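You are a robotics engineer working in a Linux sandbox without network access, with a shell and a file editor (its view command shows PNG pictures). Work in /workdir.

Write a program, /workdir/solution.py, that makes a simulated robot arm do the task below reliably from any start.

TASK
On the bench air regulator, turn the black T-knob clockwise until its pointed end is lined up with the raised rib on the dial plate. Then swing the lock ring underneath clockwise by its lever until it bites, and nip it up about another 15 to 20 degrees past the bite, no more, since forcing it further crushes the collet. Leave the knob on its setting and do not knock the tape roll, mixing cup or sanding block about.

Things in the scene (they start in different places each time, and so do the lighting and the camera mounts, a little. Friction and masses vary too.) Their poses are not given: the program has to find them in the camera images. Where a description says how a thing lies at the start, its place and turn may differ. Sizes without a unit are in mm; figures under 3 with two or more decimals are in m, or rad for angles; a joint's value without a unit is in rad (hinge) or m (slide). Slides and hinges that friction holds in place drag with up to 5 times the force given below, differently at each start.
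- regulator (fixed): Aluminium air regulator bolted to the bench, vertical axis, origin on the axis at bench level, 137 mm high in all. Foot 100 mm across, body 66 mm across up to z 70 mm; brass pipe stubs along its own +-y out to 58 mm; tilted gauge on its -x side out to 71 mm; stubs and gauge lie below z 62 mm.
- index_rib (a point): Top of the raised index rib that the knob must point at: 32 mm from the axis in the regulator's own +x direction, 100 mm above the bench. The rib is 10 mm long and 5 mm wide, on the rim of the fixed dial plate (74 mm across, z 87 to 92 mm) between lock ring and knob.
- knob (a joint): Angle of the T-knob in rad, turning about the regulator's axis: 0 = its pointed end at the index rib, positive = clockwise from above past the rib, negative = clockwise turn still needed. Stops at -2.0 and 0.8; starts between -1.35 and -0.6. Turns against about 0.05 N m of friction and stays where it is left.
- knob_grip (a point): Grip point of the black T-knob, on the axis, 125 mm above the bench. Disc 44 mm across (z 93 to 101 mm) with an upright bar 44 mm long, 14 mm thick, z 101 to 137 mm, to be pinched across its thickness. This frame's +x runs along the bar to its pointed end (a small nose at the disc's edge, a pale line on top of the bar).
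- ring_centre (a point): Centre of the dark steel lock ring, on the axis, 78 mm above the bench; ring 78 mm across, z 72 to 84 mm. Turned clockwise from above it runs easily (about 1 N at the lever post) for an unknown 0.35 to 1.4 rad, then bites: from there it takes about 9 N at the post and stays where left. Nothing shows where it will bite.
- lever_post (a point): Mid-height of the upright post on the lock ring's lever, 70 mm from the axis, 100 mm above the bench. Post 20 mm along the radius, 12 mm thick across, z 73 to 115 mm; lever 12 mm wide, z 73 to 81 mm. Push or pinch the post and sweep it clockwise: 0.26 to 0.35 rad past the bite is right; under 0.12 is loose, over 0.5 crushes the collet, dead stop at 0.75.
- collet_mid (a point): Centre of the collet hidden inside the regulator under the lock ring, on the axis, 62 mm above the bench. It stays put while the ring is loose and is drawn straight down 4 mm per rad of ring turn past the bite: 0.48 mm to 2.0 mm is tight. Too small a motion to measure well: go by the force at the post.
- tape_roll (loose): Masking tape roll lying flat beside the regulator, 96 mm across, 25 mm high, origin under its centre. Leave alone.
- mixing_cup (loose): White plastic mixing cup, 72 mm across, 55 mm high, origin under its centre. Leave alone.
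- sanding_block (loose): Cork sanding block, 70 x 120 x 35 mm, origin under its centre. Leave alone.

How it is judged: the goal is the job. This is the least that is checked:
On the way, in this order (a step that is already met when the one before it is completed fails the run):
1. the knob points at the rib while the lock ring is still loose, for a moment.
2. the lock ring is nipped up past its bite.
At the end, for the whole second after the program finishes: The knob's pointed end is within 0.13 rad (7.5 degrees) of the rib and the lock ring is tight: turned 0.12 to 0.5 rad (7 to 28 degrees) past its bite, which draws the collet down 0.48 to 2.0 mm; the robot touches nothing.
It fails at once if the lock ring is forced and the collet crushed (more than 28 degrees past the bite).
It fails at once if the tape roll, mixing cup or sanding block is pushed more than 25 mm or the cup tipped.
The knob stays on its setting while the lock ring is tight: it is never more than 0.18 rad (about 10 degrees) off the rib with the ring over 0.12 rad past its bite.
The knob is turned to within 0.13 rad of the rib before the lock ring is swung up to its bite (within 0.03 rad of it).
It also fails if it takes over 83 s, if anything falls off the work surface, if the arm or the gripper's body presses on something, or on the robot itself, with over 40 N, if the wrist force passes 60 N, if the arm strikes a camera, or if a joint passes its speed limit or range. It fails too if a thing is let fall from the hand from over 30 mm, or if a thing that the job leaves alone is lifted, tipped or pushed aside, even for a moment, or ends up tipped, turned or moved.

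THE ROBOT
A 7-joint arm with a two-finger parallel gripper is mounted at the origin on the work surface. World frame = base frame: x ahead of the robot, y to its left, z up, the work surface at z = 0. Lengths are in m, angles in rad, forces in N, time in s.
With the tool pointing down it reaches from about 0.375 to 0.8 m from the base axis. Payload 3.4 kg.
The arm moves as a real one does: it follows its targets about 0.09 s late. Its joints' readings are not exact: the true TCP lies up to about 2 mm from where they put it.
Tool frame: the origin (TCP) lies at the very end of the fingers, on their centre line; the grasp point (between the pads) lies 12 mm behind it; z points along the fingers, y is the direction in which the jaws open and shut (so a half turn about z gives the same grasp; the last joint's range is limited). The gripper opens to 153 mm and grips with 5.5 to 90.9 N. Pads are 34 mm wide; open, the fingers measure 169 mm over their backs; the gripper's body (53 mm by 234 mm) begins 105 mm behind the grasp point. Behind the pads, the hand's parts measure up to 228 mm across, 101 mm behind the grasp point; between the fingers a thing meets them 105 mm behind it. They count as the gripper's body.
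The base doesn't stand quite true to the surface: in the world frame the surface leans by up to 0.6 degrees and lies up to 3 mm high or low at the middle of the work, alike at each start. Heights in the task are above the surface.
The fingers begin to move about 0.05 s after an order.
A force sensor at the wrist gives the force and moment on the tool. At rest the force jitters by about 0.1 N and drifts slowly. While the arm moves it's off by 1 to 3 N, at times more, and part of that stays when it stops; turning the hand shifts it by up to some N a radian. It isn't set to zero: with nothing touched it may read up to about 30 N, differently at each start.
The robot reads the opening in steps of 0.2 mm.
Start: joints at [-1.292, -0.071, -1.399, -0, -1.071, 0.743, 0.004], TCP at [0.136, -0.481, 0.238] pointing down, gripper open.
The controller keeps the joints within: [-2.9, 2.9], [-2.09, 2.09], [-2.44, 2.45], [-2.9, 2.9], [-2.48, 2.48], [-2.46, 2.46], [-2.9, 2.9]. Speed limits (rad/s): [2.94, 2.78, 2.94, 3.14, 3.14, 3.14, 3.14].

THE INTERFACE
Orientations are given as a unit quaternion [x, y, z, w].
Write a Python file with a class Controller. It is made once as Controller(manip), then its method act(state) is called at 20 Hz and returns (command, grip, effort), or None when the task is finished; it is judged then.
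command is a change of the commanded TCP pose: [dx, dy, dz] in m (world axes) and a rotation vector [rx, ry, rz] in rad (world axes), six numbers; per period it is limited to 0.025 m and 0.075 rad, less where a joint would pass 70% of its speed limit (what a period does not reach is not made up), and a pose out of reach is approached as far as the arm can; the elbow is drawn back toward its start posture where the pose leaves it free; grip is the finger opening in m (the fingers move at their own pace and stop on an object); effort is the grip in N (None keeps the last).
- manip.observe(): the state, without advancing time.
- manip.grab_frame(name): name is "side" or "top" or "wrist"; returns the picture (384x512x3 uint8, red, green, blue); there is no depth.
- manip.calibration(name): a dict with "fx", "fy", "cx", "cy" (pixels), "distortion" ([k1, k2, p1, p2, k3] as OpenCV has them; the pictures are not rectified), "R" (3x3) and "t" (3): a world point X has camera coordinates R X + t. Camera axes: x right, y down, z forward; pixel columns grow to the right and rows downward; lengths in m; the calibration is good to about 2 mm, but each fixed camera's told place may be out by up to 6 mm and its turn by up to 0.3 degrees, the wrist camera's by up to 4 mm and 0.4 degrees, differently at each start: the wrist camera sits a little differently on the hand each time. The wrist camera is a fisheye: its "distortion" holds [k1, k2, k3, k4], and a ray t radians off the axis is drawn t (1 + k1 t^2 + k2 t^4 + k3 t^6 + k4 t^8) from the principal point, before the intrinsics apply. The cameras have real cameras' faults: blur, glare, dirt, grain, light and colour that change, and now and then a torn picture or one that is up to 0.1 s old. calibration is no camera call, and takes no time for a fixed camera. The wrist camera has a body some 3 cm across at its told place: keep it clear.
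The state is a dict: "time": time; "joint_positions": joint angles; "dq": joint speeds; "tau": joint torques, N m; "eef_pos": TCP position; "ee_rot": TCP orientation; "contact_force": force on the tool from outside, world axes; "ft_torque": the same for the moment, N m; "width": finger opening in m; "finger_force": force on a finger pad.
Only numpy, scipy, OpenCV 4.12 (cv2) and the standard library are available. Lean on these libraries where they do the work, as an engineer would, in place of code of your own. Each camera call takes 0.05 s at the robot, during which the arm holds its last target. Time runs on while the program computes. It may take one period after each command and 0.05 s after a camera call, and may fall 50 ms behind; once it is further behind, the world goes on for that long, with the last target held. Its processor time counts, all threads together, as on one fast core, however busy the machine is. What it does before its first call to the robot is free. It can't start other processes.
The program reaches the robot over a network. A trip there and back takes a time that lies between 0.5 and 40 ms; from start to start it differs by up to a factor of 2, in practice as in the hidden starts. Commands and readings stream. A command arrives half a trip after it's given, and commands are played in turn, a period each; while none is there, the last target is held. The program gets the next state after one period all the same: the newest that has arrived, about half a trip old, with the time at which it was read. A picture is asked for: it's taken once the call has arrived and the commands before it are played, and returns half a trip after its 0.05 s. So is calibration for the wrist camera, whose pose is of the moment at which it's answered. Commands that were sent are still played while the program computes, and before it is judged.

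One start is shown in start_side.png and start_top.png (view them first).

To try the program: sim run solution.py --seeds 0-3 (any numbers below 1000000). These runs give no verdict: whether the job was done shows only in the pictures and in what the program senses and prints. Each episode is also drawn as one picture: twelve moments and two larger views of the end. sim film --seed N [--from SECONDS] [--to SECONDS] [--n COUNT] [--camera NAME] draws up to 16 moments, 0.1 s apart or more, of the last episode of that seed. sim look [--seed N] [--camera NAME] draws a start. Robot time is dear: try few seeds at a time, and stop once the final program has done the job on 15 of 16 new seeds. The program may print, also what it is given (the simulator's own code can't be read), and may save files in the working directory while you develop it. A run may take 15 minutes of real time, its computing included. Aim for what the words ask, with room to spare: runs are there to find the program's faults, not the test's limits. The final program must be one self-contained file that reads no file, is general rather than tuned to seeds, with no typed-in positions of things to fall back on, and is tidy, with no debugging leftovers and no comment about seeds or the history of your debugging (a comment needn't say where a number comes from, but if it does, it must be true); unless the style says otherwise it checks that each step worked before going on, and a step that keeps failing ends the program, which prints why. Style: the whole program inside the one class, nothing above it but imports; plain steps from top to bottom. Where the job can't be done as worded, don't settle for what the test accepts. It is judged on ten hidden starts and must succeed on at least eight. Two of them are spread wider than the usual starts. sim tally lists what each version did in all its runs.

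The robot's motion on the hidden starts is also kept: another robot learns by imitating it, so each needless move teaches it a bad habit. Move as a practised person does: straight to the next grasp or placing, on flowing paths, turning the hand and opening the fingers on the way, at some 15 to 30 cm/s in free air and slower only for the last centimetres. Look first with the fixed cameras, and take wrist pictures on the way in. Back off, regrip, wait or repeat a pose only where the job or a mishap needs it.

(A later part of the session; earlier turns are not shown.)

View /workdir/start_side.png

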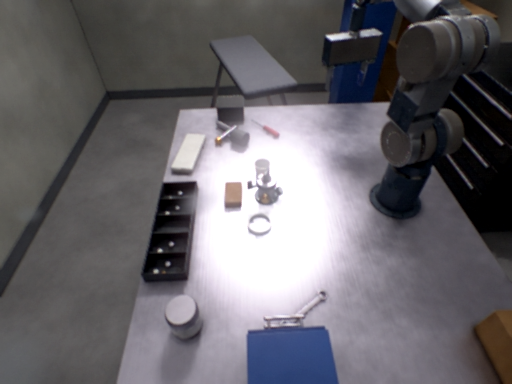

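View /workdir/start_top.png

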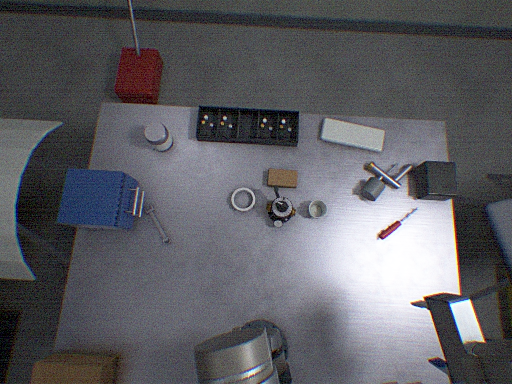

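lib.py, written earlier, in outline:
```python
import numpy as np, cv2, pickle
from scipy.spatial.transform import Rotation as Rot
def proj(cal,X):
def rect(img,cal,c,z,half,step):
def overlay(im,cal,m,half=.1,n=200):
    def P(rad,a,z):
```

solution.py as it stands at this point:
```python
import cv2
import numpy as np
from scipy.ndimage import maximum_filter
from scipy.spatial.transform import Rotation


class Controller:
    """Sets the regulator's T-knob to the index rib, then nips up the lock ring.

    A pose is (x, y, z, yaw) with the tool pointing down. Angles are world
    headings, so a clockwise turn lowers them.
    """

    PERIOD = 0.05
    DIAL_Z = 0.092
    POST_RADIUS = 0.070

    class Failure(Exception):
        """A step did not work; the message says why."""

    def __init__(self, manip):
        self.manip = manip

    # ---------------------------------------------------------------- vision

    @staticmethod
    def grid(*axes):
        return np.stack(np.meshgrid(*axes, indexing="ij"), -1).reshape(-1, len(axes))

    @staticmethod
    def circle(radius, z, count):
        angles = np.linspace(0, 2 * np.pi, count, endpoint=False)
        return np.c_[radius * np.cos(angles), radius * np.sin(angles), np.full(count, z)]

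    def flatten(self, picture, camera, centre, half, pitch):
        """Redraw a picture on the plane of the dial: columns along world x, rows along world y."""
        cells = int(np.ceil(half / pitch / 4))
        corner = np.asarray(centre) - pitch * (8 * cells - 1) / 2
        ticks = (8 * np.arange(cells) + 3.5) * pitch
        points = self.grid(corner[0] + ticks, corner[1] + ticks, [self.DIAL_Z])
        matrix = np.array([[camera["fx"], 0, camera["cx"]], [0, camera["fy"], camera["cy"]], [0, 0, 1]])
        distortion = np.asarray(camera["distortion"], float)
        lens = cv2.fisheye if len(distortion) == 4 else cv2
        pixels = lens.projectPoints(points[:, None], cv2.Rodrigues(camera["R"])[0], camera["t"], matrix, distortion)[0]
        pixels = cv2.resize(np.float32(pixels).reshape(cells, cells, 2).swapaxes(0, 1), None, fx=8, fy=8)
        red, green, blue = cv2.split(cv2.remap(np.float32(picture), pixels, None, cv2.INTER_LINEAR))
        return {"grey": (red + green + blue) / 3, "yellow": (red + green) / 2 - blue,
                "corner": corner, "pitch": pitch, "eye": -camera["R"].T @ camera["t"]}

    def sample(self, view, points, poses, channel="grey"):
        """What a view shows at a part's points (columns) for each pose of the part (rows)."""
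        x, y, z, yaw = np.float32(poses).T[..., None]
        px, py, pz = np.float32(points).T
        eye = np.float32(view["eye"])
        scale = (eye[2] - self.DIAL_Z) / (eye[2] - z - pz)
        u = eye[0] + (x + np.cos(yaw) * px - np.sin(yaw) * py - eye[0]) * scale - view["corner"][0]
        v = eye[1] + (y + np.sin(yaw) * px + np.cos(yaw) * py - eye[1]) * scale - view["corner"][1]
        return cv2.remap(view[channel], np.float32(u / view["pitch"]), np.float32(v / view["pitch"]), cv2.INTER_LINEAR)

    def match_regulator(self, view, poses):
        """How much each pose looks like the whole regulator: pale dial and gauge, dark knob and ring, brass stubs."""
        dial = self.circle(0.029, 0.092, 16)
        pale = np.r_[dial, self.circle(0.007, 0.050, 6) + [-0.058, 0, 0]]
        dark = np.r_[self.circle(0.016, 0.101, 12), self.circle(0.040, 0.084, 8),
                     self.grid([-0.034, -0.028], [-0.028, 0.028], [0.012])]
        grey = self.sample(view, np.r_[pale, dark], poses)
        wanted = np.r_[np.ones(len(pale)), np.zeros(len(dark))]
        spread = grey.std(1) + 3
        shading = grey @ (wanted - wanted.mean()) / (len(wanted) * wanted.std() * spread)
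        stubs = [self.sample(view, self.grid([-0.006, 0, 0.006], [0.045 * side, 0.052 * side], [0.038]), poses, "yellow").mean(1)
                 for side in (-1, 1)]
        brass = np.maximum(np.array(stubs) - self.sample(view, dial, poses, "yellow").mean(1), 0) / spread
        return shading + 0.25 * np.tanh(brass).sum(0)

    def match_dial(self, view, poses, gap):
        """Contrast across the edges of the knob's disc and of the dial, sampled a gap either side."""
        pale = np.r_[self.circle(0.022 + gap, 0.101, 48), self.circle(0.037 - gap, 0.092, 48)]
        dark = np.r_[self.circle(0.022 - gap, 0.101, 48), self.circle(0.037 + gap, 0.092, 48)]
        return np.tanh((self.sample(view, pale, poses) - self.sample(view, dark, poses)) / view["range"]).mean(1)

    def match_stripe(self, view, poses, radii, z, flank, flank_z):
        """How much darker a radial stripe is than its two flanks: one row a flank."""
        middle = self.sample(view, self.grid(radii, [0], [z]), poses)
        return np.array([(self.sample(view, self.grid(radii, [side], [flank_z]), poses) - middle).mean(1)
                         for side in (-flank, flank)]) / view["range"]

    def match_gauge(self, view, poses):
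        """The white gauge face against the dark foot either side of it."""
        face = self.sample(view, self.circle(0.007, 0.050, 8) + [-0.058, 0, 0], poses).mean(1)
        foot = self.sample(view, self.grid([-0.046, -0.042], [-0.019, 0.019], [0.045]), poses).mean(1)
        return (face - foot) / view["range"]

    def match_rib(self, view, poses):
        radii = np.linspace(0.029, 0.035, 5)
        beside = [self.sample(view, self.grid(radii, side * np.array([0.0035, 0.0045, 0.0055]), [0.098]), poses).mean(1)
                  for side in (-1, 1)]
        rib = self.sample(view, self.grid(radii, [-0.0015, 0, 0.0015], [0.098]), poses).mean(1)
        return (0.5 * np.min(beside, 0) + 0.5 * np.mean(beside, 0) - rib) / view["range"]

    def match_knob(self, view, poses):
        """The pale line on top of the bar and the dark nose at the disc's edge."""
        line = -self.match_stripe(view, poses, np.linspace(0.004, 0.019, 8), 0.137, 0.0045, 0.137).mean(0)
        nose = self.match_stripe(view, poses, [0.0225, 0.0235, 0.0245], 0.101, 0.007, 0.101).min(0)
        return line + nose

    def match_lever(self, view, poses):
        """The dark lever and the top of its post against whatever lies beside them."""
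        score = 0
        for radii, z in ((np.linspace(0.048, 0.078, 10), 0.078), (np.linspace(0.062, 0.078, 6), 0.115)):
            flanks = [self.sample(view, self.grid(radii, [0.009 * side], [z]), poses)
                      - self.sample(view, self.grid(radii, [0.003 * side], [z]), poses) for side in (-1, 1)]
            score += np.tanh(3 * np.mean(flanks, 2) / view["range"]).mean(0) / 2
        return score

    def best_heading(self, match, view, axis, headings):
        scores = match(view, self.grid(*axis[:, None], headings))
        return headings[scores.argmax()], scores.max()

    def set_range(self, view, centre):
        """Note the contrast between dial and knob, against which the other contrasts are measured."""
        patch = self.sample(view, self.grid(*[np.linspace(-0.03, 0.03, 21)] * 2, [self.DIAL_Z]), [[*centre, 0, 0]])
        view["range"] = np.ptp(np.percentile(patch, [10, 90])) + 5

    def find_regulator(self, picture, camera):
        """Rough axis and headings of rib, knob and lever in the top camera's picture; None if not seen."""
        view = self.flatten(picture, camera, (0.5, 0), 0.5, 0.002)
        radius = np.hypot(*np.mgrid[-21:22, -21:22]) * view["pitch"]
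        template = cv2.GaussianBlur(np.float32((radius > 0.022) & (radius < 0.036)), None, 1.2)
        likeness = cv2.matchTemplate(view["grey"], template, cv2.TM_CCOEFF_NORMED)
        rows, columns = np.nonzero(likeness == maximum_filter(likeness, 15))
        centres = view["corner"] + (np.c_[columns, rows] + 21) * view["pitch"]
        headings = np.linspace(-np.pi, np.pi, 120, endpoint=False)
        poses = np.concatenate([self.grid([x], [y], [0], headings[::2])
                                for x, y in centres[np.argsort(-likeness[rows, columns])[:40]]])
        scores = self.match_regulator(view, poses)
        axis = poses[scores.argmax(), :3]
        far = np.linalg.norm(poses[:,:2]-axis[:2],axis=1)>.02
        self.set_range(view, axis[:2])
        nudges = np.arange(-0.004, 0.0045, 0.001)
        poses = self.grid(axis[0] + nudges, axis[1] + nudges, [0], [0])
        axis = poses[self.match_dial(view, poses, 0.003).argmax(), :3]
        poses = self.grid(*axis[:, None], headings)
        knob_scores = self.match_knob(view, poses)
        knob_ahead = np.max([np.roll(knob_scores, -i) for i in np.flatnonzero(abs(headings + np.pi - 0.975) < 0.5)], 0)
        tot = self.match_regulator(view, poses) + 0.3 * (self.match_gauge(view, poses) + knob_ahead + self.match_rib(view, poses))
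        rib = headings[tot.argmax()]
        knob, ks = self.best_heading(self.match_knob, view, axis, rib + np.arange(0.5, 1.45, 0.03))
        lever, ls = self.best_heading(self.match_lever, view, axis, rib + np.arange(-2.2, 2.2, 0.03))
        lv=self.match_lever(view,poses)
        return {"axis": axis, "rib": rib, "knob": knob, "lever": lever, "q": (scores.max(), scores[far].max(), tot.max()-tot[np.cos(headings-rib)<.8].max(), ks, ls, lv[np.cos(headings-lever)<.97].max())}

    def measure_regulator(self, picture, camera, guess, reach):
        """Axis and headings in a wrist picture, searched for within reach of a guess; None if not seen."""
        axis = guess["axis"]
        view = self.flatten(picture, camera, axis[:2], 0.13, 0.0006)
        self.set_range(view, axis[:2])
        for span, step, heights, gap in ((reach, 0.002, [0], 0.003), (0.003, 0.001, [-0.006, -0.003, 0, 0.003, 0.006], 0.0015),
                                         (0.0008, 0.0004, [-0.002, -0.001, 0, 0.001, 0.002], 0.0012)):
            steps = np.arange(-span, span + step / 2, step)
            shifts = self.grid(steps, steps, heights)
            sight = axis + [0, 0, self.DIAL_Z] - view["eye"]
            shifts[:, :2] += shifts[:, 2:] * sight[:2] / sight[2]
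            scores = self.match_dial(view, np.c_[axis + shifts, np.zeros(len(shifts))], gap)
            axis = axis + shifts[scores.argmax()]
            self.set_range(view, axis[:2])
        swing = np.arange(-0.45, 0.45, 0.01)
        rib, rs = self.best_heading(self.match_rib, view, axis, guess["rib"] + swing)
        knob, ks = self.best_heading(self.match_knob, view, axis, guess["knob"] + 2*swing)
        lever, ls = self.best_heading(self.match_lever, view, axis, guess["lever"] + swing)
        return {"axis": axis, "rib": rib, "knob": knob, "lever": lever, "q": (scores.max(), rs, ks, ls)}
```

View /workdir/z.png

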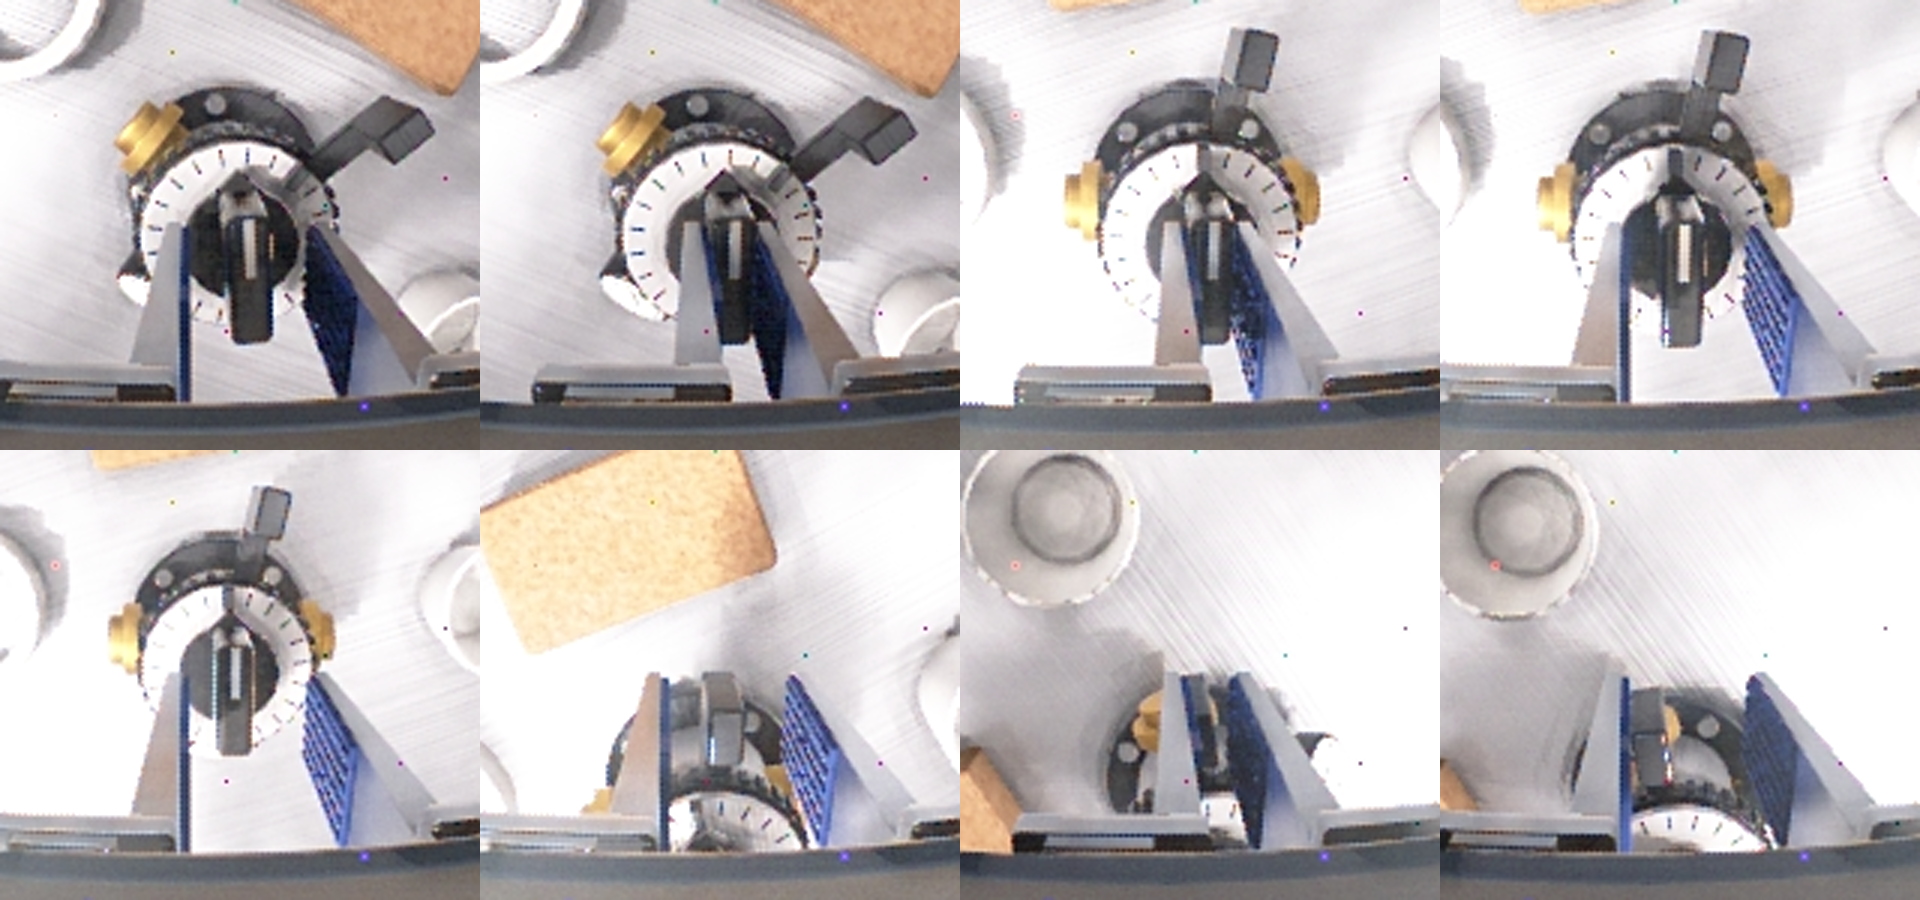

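```bash
cd /workdir; cp solution.py vis_old.py; cat > solution.py <<'E'
import cv2
import numpy as np
from scipy.ndimage import maximum_filter
from scipy.spatial.transform import Rotation, Slerp


class Controller:
    """Sets the regulator's T-knob to the index rib, then nips up the lock ring.

    A pose is (x, y, z, yaw), with the tool pointing down. A heading is a
    direction from the regulator's axis in the world frame; clockwise lowers it.
    """

    PERIOD = 0.05
    SPEED = 0.30            # peak in free air, m/s
    TURN_SPEED = 1.35       # peak of the hand's turning, rad/s
    SWEEP_SPEED = 0.55      # of the lock ring, rad/s
    INNER_REACH = 0.40      # paths keep about this far from the base axis
    WRIST_RANGE = 2.8       # usable part of the last joint's range
    GIVE = 4e-5             # how far a gripping hand yields each period, m/N

    DIAL_Z = 0.092
    BAR_THICKNESS = 0.014
    POST_THICKNESS = 0.012
    POST_RADIUS = 0.070
    KNOB_GRIP_Z = 0.112     # fingertip heights
    POST_GRIP_Z = 0.090
    CLEAR_Z = 0.150
    LOOK_Z = 0.200
    LOOK_OPENING = 0.090    # keeps the fingers out of the wrist camera's view of the dial
    GRIP_OPENING = 0.044

    LONGEST_RUN = 1.4       # free turn of the ring before it bites
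    MOST_DRAG = 5.0         # of the loose ring, N at the post
    BITE_RISE = 3.5         # above that drag, N at the post
    NIP = 0.305             # past the bite

    class Failure(Exception):
        """A step did not work; the message says why."""

    def __init__(self, manip):
        self.manip = manip
        self.steps = self.job()

    def act(self, state):
        self.state = state
        return next(self.steps, None)

    # ------------------------------------------------------------------ the job

    def job(self):
        self.start()
        try:
            self.find_regulator()
            yield from self.attempt(self.set_knob)
            yield from self.attempt(self.grip_post)
            yield from self.nip_ring()
            yield from self.withdraw()
            self.check_knob_stayed()
            print("Done: the knob is on the rib and the lock ring is nipped up.")
        except self.Failure as failure:
            print(f"Stopped: {failure}.")
            yield from self.withdraw()

    def attempt(self, step):
        """Run a step; after a mishap let go, rise and try again, three times in all."""
        for _ in range(2):
            try:
                return (yield from step())
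            except self.Failure as failure:
                print(f"Trying again: {failure}.")
                yield from self.withdraw()
        yield from step()

    def start(self):
        """Take over the arm where it stands and note how the wrist camera sits on the hand."""
        self.target = np.zeros(4)
        self.target = self.pose()
        self.plan = np.zeros((0, 4))
        self.opening, self.effort = self.LOOK_OPENING, 20
        self.wrenches = [self.wrench()]
        self.zero = self.wrench()
        self.lens = self.manip.calibration("wrist")
        hand = Rotation.from_quat(self.state["ee_rot"]).as_matrix()
        self.mount = self.lens["R"] @ hand, self.lens["R"] @ self.state["eef_pos"] + self.lens["t"]

    def find_regulator(self):
        """Get the axis and the headings of rib, knob and lever roughly, from the top camera."""
        camera = self.manip.calibration("top")
        for _ in range(3):
            picture = np.median([self.manip.grab_frame("top") for _ in range(3)], 0)
            view = self.flatten(picture, camera, (0.5, 0), 0.5, 0.002)
            self.axis = self.search_bench(view)
            if self.axis is not None:
                break
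        else:
            raise self.Failure("the top camera does not show the regulator")
        self.headings = self.facing(view, self.axis) + np.arange(-np.pi, np.pi, 0.01)
        self.votes = {"rib": 0, "knob": 0, "lever": 0}
        self.vote(view, self.axis, 0.3)

    def set_knob(self):
        yield from self.reach_knob()
        yield from self.pinch(self.BAR_THICKNESS, 40, "the knob")
        for _ in range(3):
            self.move_by([0, 0, 0, self.heading("rib") + self.yaw_offset - self.pose()[3]])
            yield from self.follow(self.time_left() + 0.1, yielding=True)
            self.votes["knob"] = 0
            seen = self.look()
            self.check_grip(self.BAR_THICKNESS, "the knob")
            if abs(self.pose()[3] - self.yaw_offset - self.heading("rib")) < 0.035:
                break
        else:
            raise self.Failure("the knob will not turn to the rib")
        if seen and abs(self.heading("knob") - self.heading("rib")) > 0.25:
            raise self.Failure("the knob's pointed end is not at the rib")
        self.axis[:2] = self.pose()[:2]
        yield from self.release()

    def reach_knob(self):
        """Fly to the knob, correcting the aim from wrist pictures, and come down astride its bar."""
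        self.sightings = []
        self.yaw_offset = self.choose_yaw_offset(self.heading("knob"), self.heading("knob") - self.heading("rib"))
        self.opening = self.LOOK_OPENING
        travel = self.move_to(self.knob_pose(self.goal()[2] - self.axis[2]))
        self.move_to(self.knob_pose(self.CLEAR_Z + 0.01), 1.3, delay=max(travel - 0.9, 0))
        yield from self.follow(travel - 0.6)
        for pause in (0.35, 0.25, 0.2, 0.2, 0.3, 0.3, 0.3, 0.3):
            if self.look():
                recent = np.array(self.sightings[-3:])
                self.axis = np.median(recent, 0)
                self.move_to(self.knob_pose(self.CLEAR_Z + 0.01), 0.5)
                if len(recent) == 3 and np.sum(np.linalg.norm((recent - self.axis)[:, :2], axis=1) < 0.003) >= 2:
                    break
            yield from self.follow(pause)
        else:
            raise self.Failure("the wrist camera gives no steady view of the dial")
        self.opening = self.GRIP_OPENING
        self.move_to(self.knob_pose(self.KNOB_GRIP_Z), 0.8)
        yield from self.arrive()

    def grip_post(self):
        """Hop over the knob, come down astride the lever's post and pinch it."""
        if self.pose()[2] > self.axis[2] + self.CLEAR_Z:
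            self.votes["lever"] = 0 * self.votes["lever"]
            if not self.look():
                raise self.Failure("the wrist camera does not show the lever")
        lever = self.heading("lever")
        self.yaw_offset = self.choose_yaw_offset(lever, self.LONGEST_RUN + self.NIP + 0.1)
        self.opening = self.GRIP_OPENING
        post = self.axis[:2] + self.POST_RADIUS * np.array([np.cos(lever), np.sin(lever)])
        self.move_by([0, 0, self.axis[2] + self.CLEAR_Z - self.goal()[2], 0], 0.45)
        travel = self.move_to([*post, self.goal()[2], lever + self.yaw_offset], 0.7, delay=0.25)
        self.move_by([0, 0, self.POST_GRIP_Z - self.CLEAR_Z, 0], 0.7, delay=travel)
        yield from self.arrive()
        yield from self.pinch(self.POST_THICKNESS, 70, "the lever's post")

    def nip_ring(self):
        """Sweep the post clockwise, feel for the bite and stop the nip's angle beyond it.

        The pads hold the post square, so the ring turns exactly as the hand does.
        """
        first_yaw = self.pose()[3]
        commanded, speed, bite = 0.0, 0.0, None
        turns, drags = [], []
        while bite is None or commanded < bite + self.NIP - 1e-4:
            turns.append(first_yaw - self.pose()[3])
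            drags.append(self.ring_drag())
            bite = self.find_bite(np.array(turns), np.array(drags))
            left = (self.LONGEST_RUN + 0.25 if bite is None else bite + self.NIP) - commanded
            if bite is None and left < 1e-4:
                raise self.Failure("the lock ring does not bite")
            if np.linalg.norm(self.load()[:3]) > 50:
                raise self.Failure("the lock ring is jammed")
            self.check_grip(self.POST_THICKNESS, "the lever's post")
            left = max(left, 0)
            speed = min(speed + 0.12, self.SWEEP_SPEED, np.sqrt(3 * left), left / self.PERIOD)
            turn = speed * self.PERIOD
            lever = self.target[3] - self.yaw_offset - turn / 2
            along = np.array([np.sin(lever), -np.cos(lever), 0])
            side_force = self.load()[:3] + min(drags[-1], 25) * along
            yield self.command(np.r_[self.POST_RADIUS * turn * along + self.GIVE * side_force, -turn])
            commanded += turn
        yield from self.follow(0.25)
        nip = first_yaw - self.pose()[3] - bite
        self.check_grip(self.POST_THICKNESS, "the lever's post")
        if abs(nip - self.NIP) > 0.08:
            raise self.Failure(f"the lock ring stopped {np.degrees(nip):.0f} degrees past its bite")
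        print(f"The ring bit after {np.degrees(bite):.0f} degrees and was nipped up {np.degrees(nip):.1f} more.")

    def ring_drag(self):
        """The ring's resistance in N at the post; a pinch carries it partly as force, partly as moment."""
        lever = self.pose()[3] - self.yaw_offset
        load = self.load()
        return np.cos(lever) * load[1] - np.sin(lever) * load[0] + load[5] / self.POST_RADIUS

    def find_bite(self, turns, drags):
        """The turn at which the drag stepped up and stayed up; None while the ring runs loose."""
        if turns[-1] < 0.15:
            return None
        loose = drags[(turns > 0.05) & (turns < max(turns[-1] - 0.35, 0.2))][-15:]
        level = min(np.median(loose), self.MOST_DRAG) + self.BITE_RISE
        excess = np.where(turns > 0.1, np.clip(drags - level, -1, 1), -1)
        evidence = np.cumsum(excess[::-1])[::-1]
        first = evidence.argmax()
        return turns[first - 1:first + 1].mean() if evidence[first] > 1.5 else None

    def withdraw(self):
        """Let go and rise clear of the regulator."""
        yield from self.release()
        self.move_by([0, 0, max(self.axis[2] + self.LOOK_Z - self.goal()[2], 0), 0], 0.7)
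        yield from self.follow(0.4)
        self.opening = self.LOOK_OPENING
        yield from self.follow(self.time_left() + 0.1)

    def check_knob_stayed(self):
        self.votes["knob"] = 0
        if self.look() and abs(self.heading("knob") - self.heading("rib")) > 0.25:
            raise self.Failure("the knob has left its setting")

    # ------------------------------------------------------------------ the hand

    def pinch(self, thickness, effort, name):
        """Close on a part, yielding so that the hand centres on it."""
        self.zero = np.mean(self.wrenches[-3:], 0)
        self.opening, self.effort = 0.0, effort
        for _ in range(20):
            yield from self.follow(self.PERIOD)
            if self.holds(thickness):
                break
        self.check_grip(thickness, name)

    def holds(self, thickness):
        """Whether the pads lie flat and firm on a part of this thickness."""
        return abs(self.state["width"] - thickness) < 0.0015 and self.state["finger_force"] > self.effort / 2

    def check_grip(self, thickness, name):
        if not self.holds(thickness):
            raise self.Failure(f"no square grip on {name} (opening {1000 * self.state['width']:.1f} mm)")

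    def release(self):
        """Drop any planned motion and open the fingers, taking the spring out of the arm as they part."""
        self.plan = np.zeros((0, 4))
        if self.opening == 0:
            self.opening = self.GRIP_OPENING
            self.move_by([*(self.pose() - self.target)[:3], 0], 0.2)
            yield from self.follow(0.15)

    def choose_yaw_offset(self, heading, turn):
        """Tool yaw minus part heading, such that the last joint has room for a clockwise turn.

        Odd half turns come first: they put the wrist camera on the part's outer side.
        """
        here = self.pose()
        swing = np.arctan2(self.axis[1], self.axis[0]) - np.arctan2(here[1], here[0])
        for offset in np.pi * np.array([1, -1, 3, 0, 2, -2]):
            wrist = self.state["joint_positions"][6] + swing + here[3] - heading - offset
            if -self.WRIST_RANGE < wrist < self.WRIST_RANGE - turn:
                return offset
        raise self.Failure("the wrist has no room for the turn")

    def knob_pose(self, height):
        return np.r_[self.axis + [0, 0, height], self.heading("knob") + self.yaw_offset]

    # ------------------------------------------------------------------ motion

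    def pose(self):
        """The measured pose, its yaw unwrapped to lie near the commanded one."""
        x_axis = Rotation.from_quat(self.state["ee_rot"]).apply([1, 0, 0])
        yaw = self.target[3] + np.angle((x_axis[0] + 1j * x_axis[1]) * np.exp(-1j * self.target[3]))
        return np.r_[self.state["eef_pos"], yaw]

    def wrench(self):
        return np.r_[self.state["contact_force"], self.state["ft_torque"]]

    def load(self):
        return self.wrench() - self.zero

    def goal(self):
        return self.target + self.plan.sum(0)

    def time_left(self):
        return len(self.plan) * self.PERIOD

    def move_to(self, pose, least_time=0.3, delay=0.0):
        return self.move_by(np.asarray(pose) - self.goal(), least_time, delay)

    def move_by(self, shift, least_time=0.3, delay=0.0):
        """Lay a smooth move over those already planned, so that they blend. Returns its duration."""
        duration = max(least_time, 1.5 * np.linalg.norm(shift[:3]) / self.SPEED, 1.5 * abs(shift[3]) / self.TURN_SPEED)
        phase = np.linspace(0, 1, int(np.ceil(duration / self.PERIOD)) + 1)[:, None]
        share = phase ** 2 * (3 - 2 * phase)
        path = self.goal() + share * shift
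        reach = np.linalg.norm(path[:, :2], axis=1, keepdims=True)
        bow = max(min(self.INNER_REACH, reach[0, 0], reach[-1, 0]) - reach.min(), 0)
        path[:, :2] *= 1 + 4 * share * (1 - share) * bow / reach
        first = round(delay / self.PERIOD)
        last = first + len(path) - 1
        self.plan = np.pad(self.plan, ((0, max(last - len(self.plan), 0)), (0, 0)))
        self.plan[first:last] += np.diff(path, axis=0)
        return duration

    def command(self, step):
        self.target = self.target + step
        self.wrenches.append(self.wrench())
        return [*step[:3], 0, 0, step[3]], self.opening, self.effort

    def follow(self, duration, yielding=False):
        """Play the planned motion for a while; a yielding hand also gives way to the force on it."""
        for _ in range(round(duration / self.PERIOD)):
            step, self.plan = self.plan[:1].sum(0), self.plan[1:]
            if yielding:
                step[:3] += self.GIVE * self.load()[:3]
            yield self.command(step)

    def arrive(self):
        """Play the plan to its end, watching for a finger landing on something."""
        self.zero = np.mean(self.wrenches[-3:], 0)
        for _ in range(len(self.plan) + 12):
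            yield from self.follow(self.PERIOD)
            if np.linalg.norm(self.load()[:3]) > 15:
                raise self.Failure("a finger met something on the way down")
            if len(self.plan) < 2 and np.linalg.norm((self.pose() - self.goal())[:3]) < 0.005:
                return
        self.target = self.pose()
        raise self.Failure("the arm fell short of its target")

    # ------------------------------------------------------------------ looking

    def look(self):
        """Take a wrist picture; if it shows the dial, note the axis and vote on the headings."""
        before = self.manip.observe()
        picture = self.manip.grab_frame("wrist")
        self.state = after = self.manip.observe()
        share = np.clip(1 - self.PERIOD / max(after["time"] - before["time"], self.PERIOD), 0, 1)
        hand = Slerp([0, 1], Rotation.from_quat([before["ee_rot"], after["ee_rot"]]))(share).as_matrix()
        place = (1 - share) * before["eef_pos"] + share * after["eef_pos"]
        turn = self.mount[0] @ hand.T
        view = self.flatten(picture, {**self.lens, "R": turn, "t": self.mount[1] - turn @ place}, self.axis[:2], 0.14, 0.0007)
        axis, score = self.fit_dial(view, self.axis)
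        if score < 0.15:
            return False
        self.sightings.append(axis)
        self.vote(view, axis, 1.0)
        return True

    def vote(self, view, axis, weight):
        """Add a view's evidence for each heading of the rib, the knob and the lever."""
        poses = self.grid(*axis[:, None], self.headings)
        for part, match in (("rib", self.match_rib), ("knob", self.match_knob), ("lever", self.match_lever)):
            self.votes[part] = self.votes[part] + weight * match(view, poses)

    def heading(self, part):
        """The best supported heading of a part, among those it can have on this regulator."""
        low, high = {"rib": (-0.45, 0.45), "knob": (-0.6, 1.8), "lever": (-np.pi, np.pi)}[part]
        offsets = self.headings - self.headings.mean()
        return self.headings[np.where((offsets > low) & (offsets < high), self.votes[part], -np.inf).argmax()]

    def search_bench(self, view):
        """The regulator's axis in a view of the whole bench, or None."""
        radius = np.hypot(*np.mgrid[-21:22, -21:22]) * view["pitch"]
        dial = cv2.GaussianBlur(np.float32((radius > 0.022) & (radius < 0.036)), None, 1.2)
        likeness = cv2.matchTemplate(view["grey"], dial, cv2.TM_CCOEFF_NORMED)
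        rows, columns = np.nonzero(likeness == maximum_filter(likeness, 15))
        centres = view["corner"] + (np.c_[columns, rows] + 21) * view["pitch"]
        poses = np.concatenate([self.grid([x], [y], [0], np.arange(-np.pi, np.pi, 0.1))
                                for x, y in centres[np.argsort(-likeness[rows, columns])[:40]]])
        scores = self.match_regulator(view, poses)
        if scores.max() < 0.7:
            return None
        x, y = poses[scores.argmax(), :2]
        self.gauge_contrast(view, (x, y))
        nudges = np.linspace(-0.004, 0.004, 9)
        poses = self.grid(x + nudges, y + nudges, [0], [0])
        return poses[self.match_dial(view, poses, 0.003).argmax(), :3]

    def facing(self, view, axis):
        """The regulator's own heading, from its stubs, gauge and rib and the knob's range of starts."""
        headings = np.arange(-np.pi, np.pi, np.pi / 60)
        poses = self.grid(*axis[:, None], headings)
        knob = self.match_knob(view, poses)
        knob = np.max([np.roll(knob, -i) for i, turn in enumerate(headings + np.pi) if 0.5 < turn < 1.45], 0)
        details = self.match_gauge(view, poses) + self.match_rib(view, poses) + knob
        return headings[np.argmax(self.match_regulator(view, poses) + 0.3 * details)]

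    def fit_dial(self, view, axis):
        """Refine the axis from coarse to fine; the dial's size in the picture gives its height."""
        for span, step, rise, gap in ((0.028, 0.002, 0, 0.003), (0.003, 0.001, 0.006, 0.0015), (0.0008, 0.0004, 0.002, 0.0012)):
            self.gauge_contrast(view, axis[:2])
            steps = np.arange(-span, span + step / 2, step)
            shifts = self.grid(steps, steps, np.unique(np.linspace(-rise, rise, 5)))
            sight = axis + [0, 0, self.DIAL_Z] - view["eye"]
            shifts[:, :2] += shifts[:, 2:] * sight[:2] / sight[2]
            scores = self.match_dial(view, np.c_[axis + shifts, np.zeros(len(shifts))], gap)
            axis = axis + shifts[scores.argmax()]
        return axis, scores.max()

    # ------------------------------------------------------------------ matching parts to a view

    @staticmethod
    def grid(*axes):
        return np.stack(np.meshgrid(*axes, indexing="ij"), -1).reshape(-1, len(axes))

    @staticmethod
    def circle(radius, z, count):
        angles = np.linspace(0, 2 * np.pi, count, endpoint=False)
        return np.c_[radius * np.cos(angles), radius * np.sin(angles), np.full(count, z)]

    def flatten(self, picture, camera, centre, half, pitch):
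        """A view: the picture redrawn on the plane of the dial, columns along world x, rows along world y."""
        cells = int(np.ceil(half / pitch / 4))
        corner = np.asarray(centre) - pitch * (8 * cells - 1) / 2
        ticks = (8 * np.arange(cells) + 3.5) * pitch
        points = self.grid(corner[0] + ticks, corner[1] + ticks, [self.DIAL_Z])
        matrix = np.array([[camera["fx"], 0, camera["cx"]], [0, camera["fy"], camera["cy"]], [0, 0, 1]])
        distortion = np.asarray(camera["distortion"], float)
        model = cv2.fisheye if len(distortion) == 4 else cv2
        pixels = model.projectPoints(points[:, None], cv2.Rodrigues(camera["R"])[0], camera["t"], matrix, distortion)[0]
        pixels = cv2.resize(np.float32(pixels).reshape(cells, cells, 2).swapaxes(0, 1), None, fx=8, fy=8)
        red, green, blue = cv2.split(cv2.remap(np.float32(picture), pixels, None, cv2.INTER_LINEAR))
        return {"grey": (red + green + blue) / 3, "yellow": (red + green) / 2 - blue,
                "corner": corner, "pitch": pitch, "eye": -camera["R"].T @ camera["t"]}

    def sample(self, view, points, poses, channel="grey"):
        """What a view shows at a part's points (columns) for each pose of the part (rows)."""
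        x, y, z, yaw = np.float32(poses).T[..., None]
        px, py, pz = np.float32(points).T
        eye, corner = np.float32(view["eye"]), np.float32(view["corner"])
        scale = (eye[2] - self.DIAL_Z) / (eye[2] - z - pz)
        u = eye[0] + (x + np.cos(yaw) * px - np.sin(yaw) * py - eye[0]) * scale - corner[0]
        v = eye[1] + (y + np.sin(yaw) * px + np.cos(yaw) * py - eye[1]) * scale - corner[1]
        return cv2.remap(view[channel], u / view["pitch"], v / view["pitch"], cv2.INTER_LINEAR)

    def shade(self, view, poses, xs, ys, z):
        """Mean brightness of a level patch of a part, in units of the view's contrast."""
        return self.sample(view, self.grid(xs, ys, [z]), poses).mean(1) / view["contrast"]

    def gauge_contrast(self, view, centre):
        """Note how far the dial's and the knob's brightness lie apart in this view."""
        patch = self.grid(*[np.linspace(-0.03, 0.03, 21)] * 2, [self.DIAL_Z])
        view["contrast"] = np.ptp(np.percentile(self.sample(view, patch, [[*centre, 0, 0]]), [10, 90])) + 5

    def match_regulator(self, view, poses):
        """Pale dial and gauge; dark knob, ring and foot; two brass stubs."""
        dial = self.circle(0.029, 0.092, 16)
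        pale = np.r_[dial, self.circle(0.007, 0.050, 6) + [-0.058, 0, 0]]
        dark = np.r_[self.circle(0.016, 0.101, 12), self.circle(0.040, 0.084, 8),
                     self.grid([-0.034, -0.028], [-0.028, 0.028], [0.012])]
        grey = self.sample(view, np.r_[pale, dark], poses)
        wanted = np.r_[np.ones(len(pale)), np.zeros(len(dark))]
        spread = grey.std(1) + 3
        score = grey @ (wanted - wanted.mean()) / (len(wanted) * wanted.std() * spread)
        neutral = self.sample(view, dial, poses, "yellow").mean(1)
        for side in (-1, 1):
            stub = self.grid([-0.006, 0, 0.006], [0.045 * side, 0.052 * side], [0.038])
            brass = self.sample(view, stub, poses, "yellow").mean(1) - neutral
            score += 0.25 * np.tanh(np.maximum(brass, 0) / spread)
        return score

    def match_dial(self, view, poses, gap):
        """The edges of the knob's disc and of the dial, sampled a gap to either side."""
        pale = np.r_[self.circle(0.022 + gap, 0.101, 48), self.circle(0.037 - gap, 0.092, 48)]
        dark = np.r_[self.circle(0.022 - gap, 0.101, 48), self.circle(0.037 + gap, 0.092, 48)]
        return np.tanh((self.sample(view, pale, poses) - self.sample(view, dark, poses)) / view["contrast"]).mean(1)

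    def match_gauge(self, view, poses):
        """The gauge's white face against the dark foot beside it."""
        face = self.shade(view, poses, [-0.063, -0.058, -0.053], [-0.005, 0, 0.005], 0.050)
        return face - self.shade(view, poses, [-0.046, -0.042], [-0.019, 0.019], 0.045)

    def match_rib(self, view, poses):
        """The dark rib with pale dial on both sides of it."""
        radii, flank = np.linspace(0.029, 0.035, 5), np.array([0.0035, 0.0045, 0.0055])
        beside = [self.shade(view, poses, radii, side * flank, 0.098) for side in (-1, 1)]
        return (np.min(beside, 0) + np.mean(beside, 0)) / 2 - self.shade(view, poses, radii, [-0.0015, 0, 0.0015], 0.098)

    def match_knob(self, view, poses):
        """The pale line on top of the bar and the dark nose at the disc's edge."""
        radii, tip = np.linspace(0.004, 0.019, 8), [0.0225, 0.0235, 0.0245]
        line = self.shade(view, poses, radii, [0], 0.137) - self.shade(view, poses, radii, [-0.0045, 0.0045], 0.137)
        beside = [self.shade(view, poses, tip, [side], 0.101) for side in (-0.007, 0.007)]
        return line + np.min(beside, 0) - self.shade(view, poses, tip, [0], 0.101)

    def match_lever(self, view, poses):
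        """The edges of the dark lever and of the top of its post."""
        score = 0
        for radii, z in ((np.linspace(0.048, 0.078, 10), 0.078), (np.linspace(0.062, 0.078, 6), 0.115)):
            for side in (-1, 1):
                edge = self.shade(view, poses, radii, [0.009 * side], z) - self.shade(view, poses, radii, [0.003 * side], z)
                score += np.tanh(3 * edge) / 4
        return score
E
cat > mkdev.py <<'E'
s=open('solution.py').read().replace('class Controller:','class Base:')
s+='''

import pickle, time
class Controller(Base):
    def __init__(self, manip):
        self.log=[]; self.looks=[]; self.tag=''; self.top=None
        super().__init__(manip)
    def act(self, state):
        t=time.process_time()
        r=super().act(state)
        g=self.steps; names=[]
        while g is not None and hasattr(g,'gi_code'): names.append(g.gi_code.co_name); g=g.gi_yieldfrom
        self.log.append(dict(st=state,target=self.target.copy(),pose=self.pose(),load=self.load(),names=names,cpu=time.process_time()-t,
            drag=self.ring_drag() if hasattr(self,'yaw_offset') else 0,cmd=r))
        if r is None:
            pickle.dump(dict(log=self.log,looks=self.looks,top=self.top,axis=self.axis,rib=self.heading('rib')),open('data/run%d.pkl'%(time.time()*1000),'wb'))
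        return r
    def flatten(self,picture,camera,*a):
        self.last=(picture,camera); return super().flatten(picture,camera,*a)
    def fit_dial(self,view,axis):
        r=super().fit_dial(view,axis)
        self.looks.append(dict(pic=self.last[0],cam=self.last[1],guess=axis.copy(),axis=r[0],score=r[1],t=self.state['time'],pose=self.pose(),headings=self.headings)); return r
    def find_regulator(self):
        super().find_regulator()
        self.top=dict(pic=np.uint8(self.last[0]),cam=self.last[1],axis=self.axis.copy(),**{k:self.heading(k) for k in self.votes})
'''
open('dev.py','w').write(s)
E
cat > go.sh <<'E'
python3 mkdev.py
for s in "$@"; do sim run dev.py --seeds $s-$s | grep -v '^1 run'; mv data/run1*.pkl data/r$s.pkl; done
E
cat > ana.py <<'E'
from lib import *
import sys
from solution import Controller
T=[]
for s in sys.argv[1:]:
    d=pickle.load(open(f'data/r{s}.pkl','rb')); v=Controller(None); t=d['top']
    print('seed',s,'top',t['axis']*1e3,np.array([t['rib'],t['knob'],t['lever']]),'final',d['axis']*1e3,round(d['rib'],3),'cpu',round(max(l['cpu'] for l in d['log'][1:]),3))
    row=[overlay(t['pic'],t['cam'],t,.09,300)]
    for k in d['looks']:
        view=v.flatten(k['pic'],k['cam'],k['guess'][:2],.14,.0007); ax,sc=v.fit_dial(view,k['guess'])
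        v.headings=k['headings']; v.votes=dict(rib=0,knob=0,lever=0); v.vote(view,ax,1)
        m={p:v.heading(p) for p in v.votes}
        print('   t %.2f z %.3f'%(k['t'],k['pose'][2]),(ax*1e3).round(1),'%.2f'%sc,np.array(list(m.values())).round(2),np.array([v.votes[p][v.headings==m[p]][0] for p in m]).round(2))
        row.append(overlay(k['pic'],k['cam'],dict(m,axis=ax),.09,300))
    row=row[:4]+row[4:][-2:]; T+=row+[row[0]*0]*(6-len(row))
    L=[l for l in d['log'] if 'nip_ring' in l['names']]
    if L: print('   drag',np.array([l['drag'] for l in L]).round(1).tolist())
    for nm in ('set_knob','nip_ring'):
        L=[l for l in d['log'] if nm in l['names'] and l['st']['width']<.02]
        if L: print('  ',nm,'maxF %.1f endF %.1f maxMz %.2f width %.1f-%.1f'%(max(np.linalg.norm(l['load'][:3]) for l in L),np.linalg.norm(L[-3]['load'][:3]),max(abs(l['load'][5]) for l in L),1e3*min(l['st']['width'] for l in L[1:-2]),1e3*max(l['st']['width'] for l in L[1:-2])))
    q=np.array([l['st']['joint_positions'][6] for l in d['log']]); print('   q7 %.2f %.2f'%(q.min(),q.max()))
sheet(T,6)
E
bash go.sh 0 1 && python3 ana.py 0 1
```

View /workdir/z.png

```text
seed 0: ran (11.82 s)
  peaks (forces smoothed over 0.04 s; joint_speed as a share of its limit): {'wrist_N': 6.88, 'joint_speed': 0.41}
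  printed:
    The ring bit after 45 degrees and was nipped up 17.4 more.
    Done: the knob is on the rib and the lock ring is nipped up.
seed 0 drawn, picture: /workdir/pics/film_12_0.png
seed 1: ran (12.25 s)
  peaks (forces smoothed over 0.04 s; joint_speed as a share of its limit): {'wrist_N': 14.67, 'joint_speed': 0.41}
  printed:
    The ring bit after 30 degrees and was nipped up 17.4 more.
    Done: the knob is on the rib and the lock ring is nipped up.
seed 1 drawn, picture: /workdir/pics/film_13_1.png
seed 0 top [543. -86.   0.] [-0.336  0.424 -0.526] final [535.192 -85.233   1.   ] -0.296 cpu 0.048
   t 2.51 z 0.231 [534.7 -86.5   2. ] 0.32 [-0.29  0.41 -0.5 ] [0.23 1.05 0.82]
   t 2.92 z 0.204 [535.6 -87.2   1. ] 0.36 [-0.3   0.39 -0.5 ] [0.31 1.24 0.77]
   t 3.24 z 0.183 [535.3 -87.6  -0.5] 0.40 [-0.3   0.39 -0.5 ] [0.42 1.31 0.74]
   t 5.21 z 0.113 [535.6 -85.8   0. ] 0.25 [-0.3  -0.37 -0.49] [0.31 0.96 0.66]
   t 10.52 z 0.204 [537.9 -82.1  -5. ] 0.24 [-0.28 -0.2  -1.39] [0.3  0.81 0.47]
   drag [-0.9, -0.9, 1.3, 1.2, 1.3, 1.2, 1.1, 1.0, 1.4, 1.5, 1.3, 1.0, 1.1, 1.3, 1.4, 1.5, 1.4, 1.6, 0.7, 0.9, 1.5, 1.2, 0.8, 0.7, 1.6, 0.7, 0.8, 1.0, 1.3, 1.5, 1.2, 0.9, 4.4, 9.0, 10.2, 9.3, 8.9, 9.1, 9.0, 9.2, 8.6, 8.9, 9.5, 8.6, 9.1, 9.1, 9.3, 9.2, 9.3]
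   set_knob maxF 5.8 endF 2.5 maxMz 0.59 width 13.9-13.9
   nip_ring maxF 7.7 endF 7.7 maxMz 0.42 width 11.9-11.9
   q7 -0.58 1.31
seed 1 top [558.  49.   0.] [0.47 1.51 0.61] final [561.066  39.892  -1.   ] 0.47 cpu 0.027
   t 3.06 z 0.230 [559.7  41.3  -1. ] 0.34 [0.48 1.58 0.62] [0.21 1.56 0.8 ]
   t 3.48 z 0.202 [560.2  38.9  -3. ] 0.36 [0.48 1.55 0.61] [0.31 1.51 0.66]
   t 3.78 z 0.181 [560.3  38.3  -1. ] 0.39 [0.48 1.59 0.6 ] [0.22 1.57 0.6 ]
   t 6.19 z 0.111 [559.6  42.5  -1. ] 0.22 [0.47 0.42 0.6 ] [0.13 0.56 0.9 ]
   t 10.95 z 0.202 [560.2  44.3  -2. ] 0.24 [ 0.46  0.52 -0.  ] [0.14 0.45 0.27]
   drag [-0.7, -0.2, 1.1, 1.3, 1.8, 1.8, 1.7, 0.7, 1.1, 1.5, 1.2, 1.6, 1.7, 1.4, 1.2, 1.0, 1.3, 0.8, 0.9, 1.3, 1.3, 0.9, 1.0, 7.3, 9.1, 9.5, 9.9, 8.5, 9.0, 9.0, 9.2, 9.2, 9.0, 8.4, 8.9, 8.5, 8.5, 8.8, 8.7]
   set_knob maxF 14.8 endF 1.8 maxMz 0.28 width 13.9-13.9
   nip_ring maxF 8.5 endF 8.3 maxMz 0.40 width 11.9-11.9
   q7 -1.51 0.26
```

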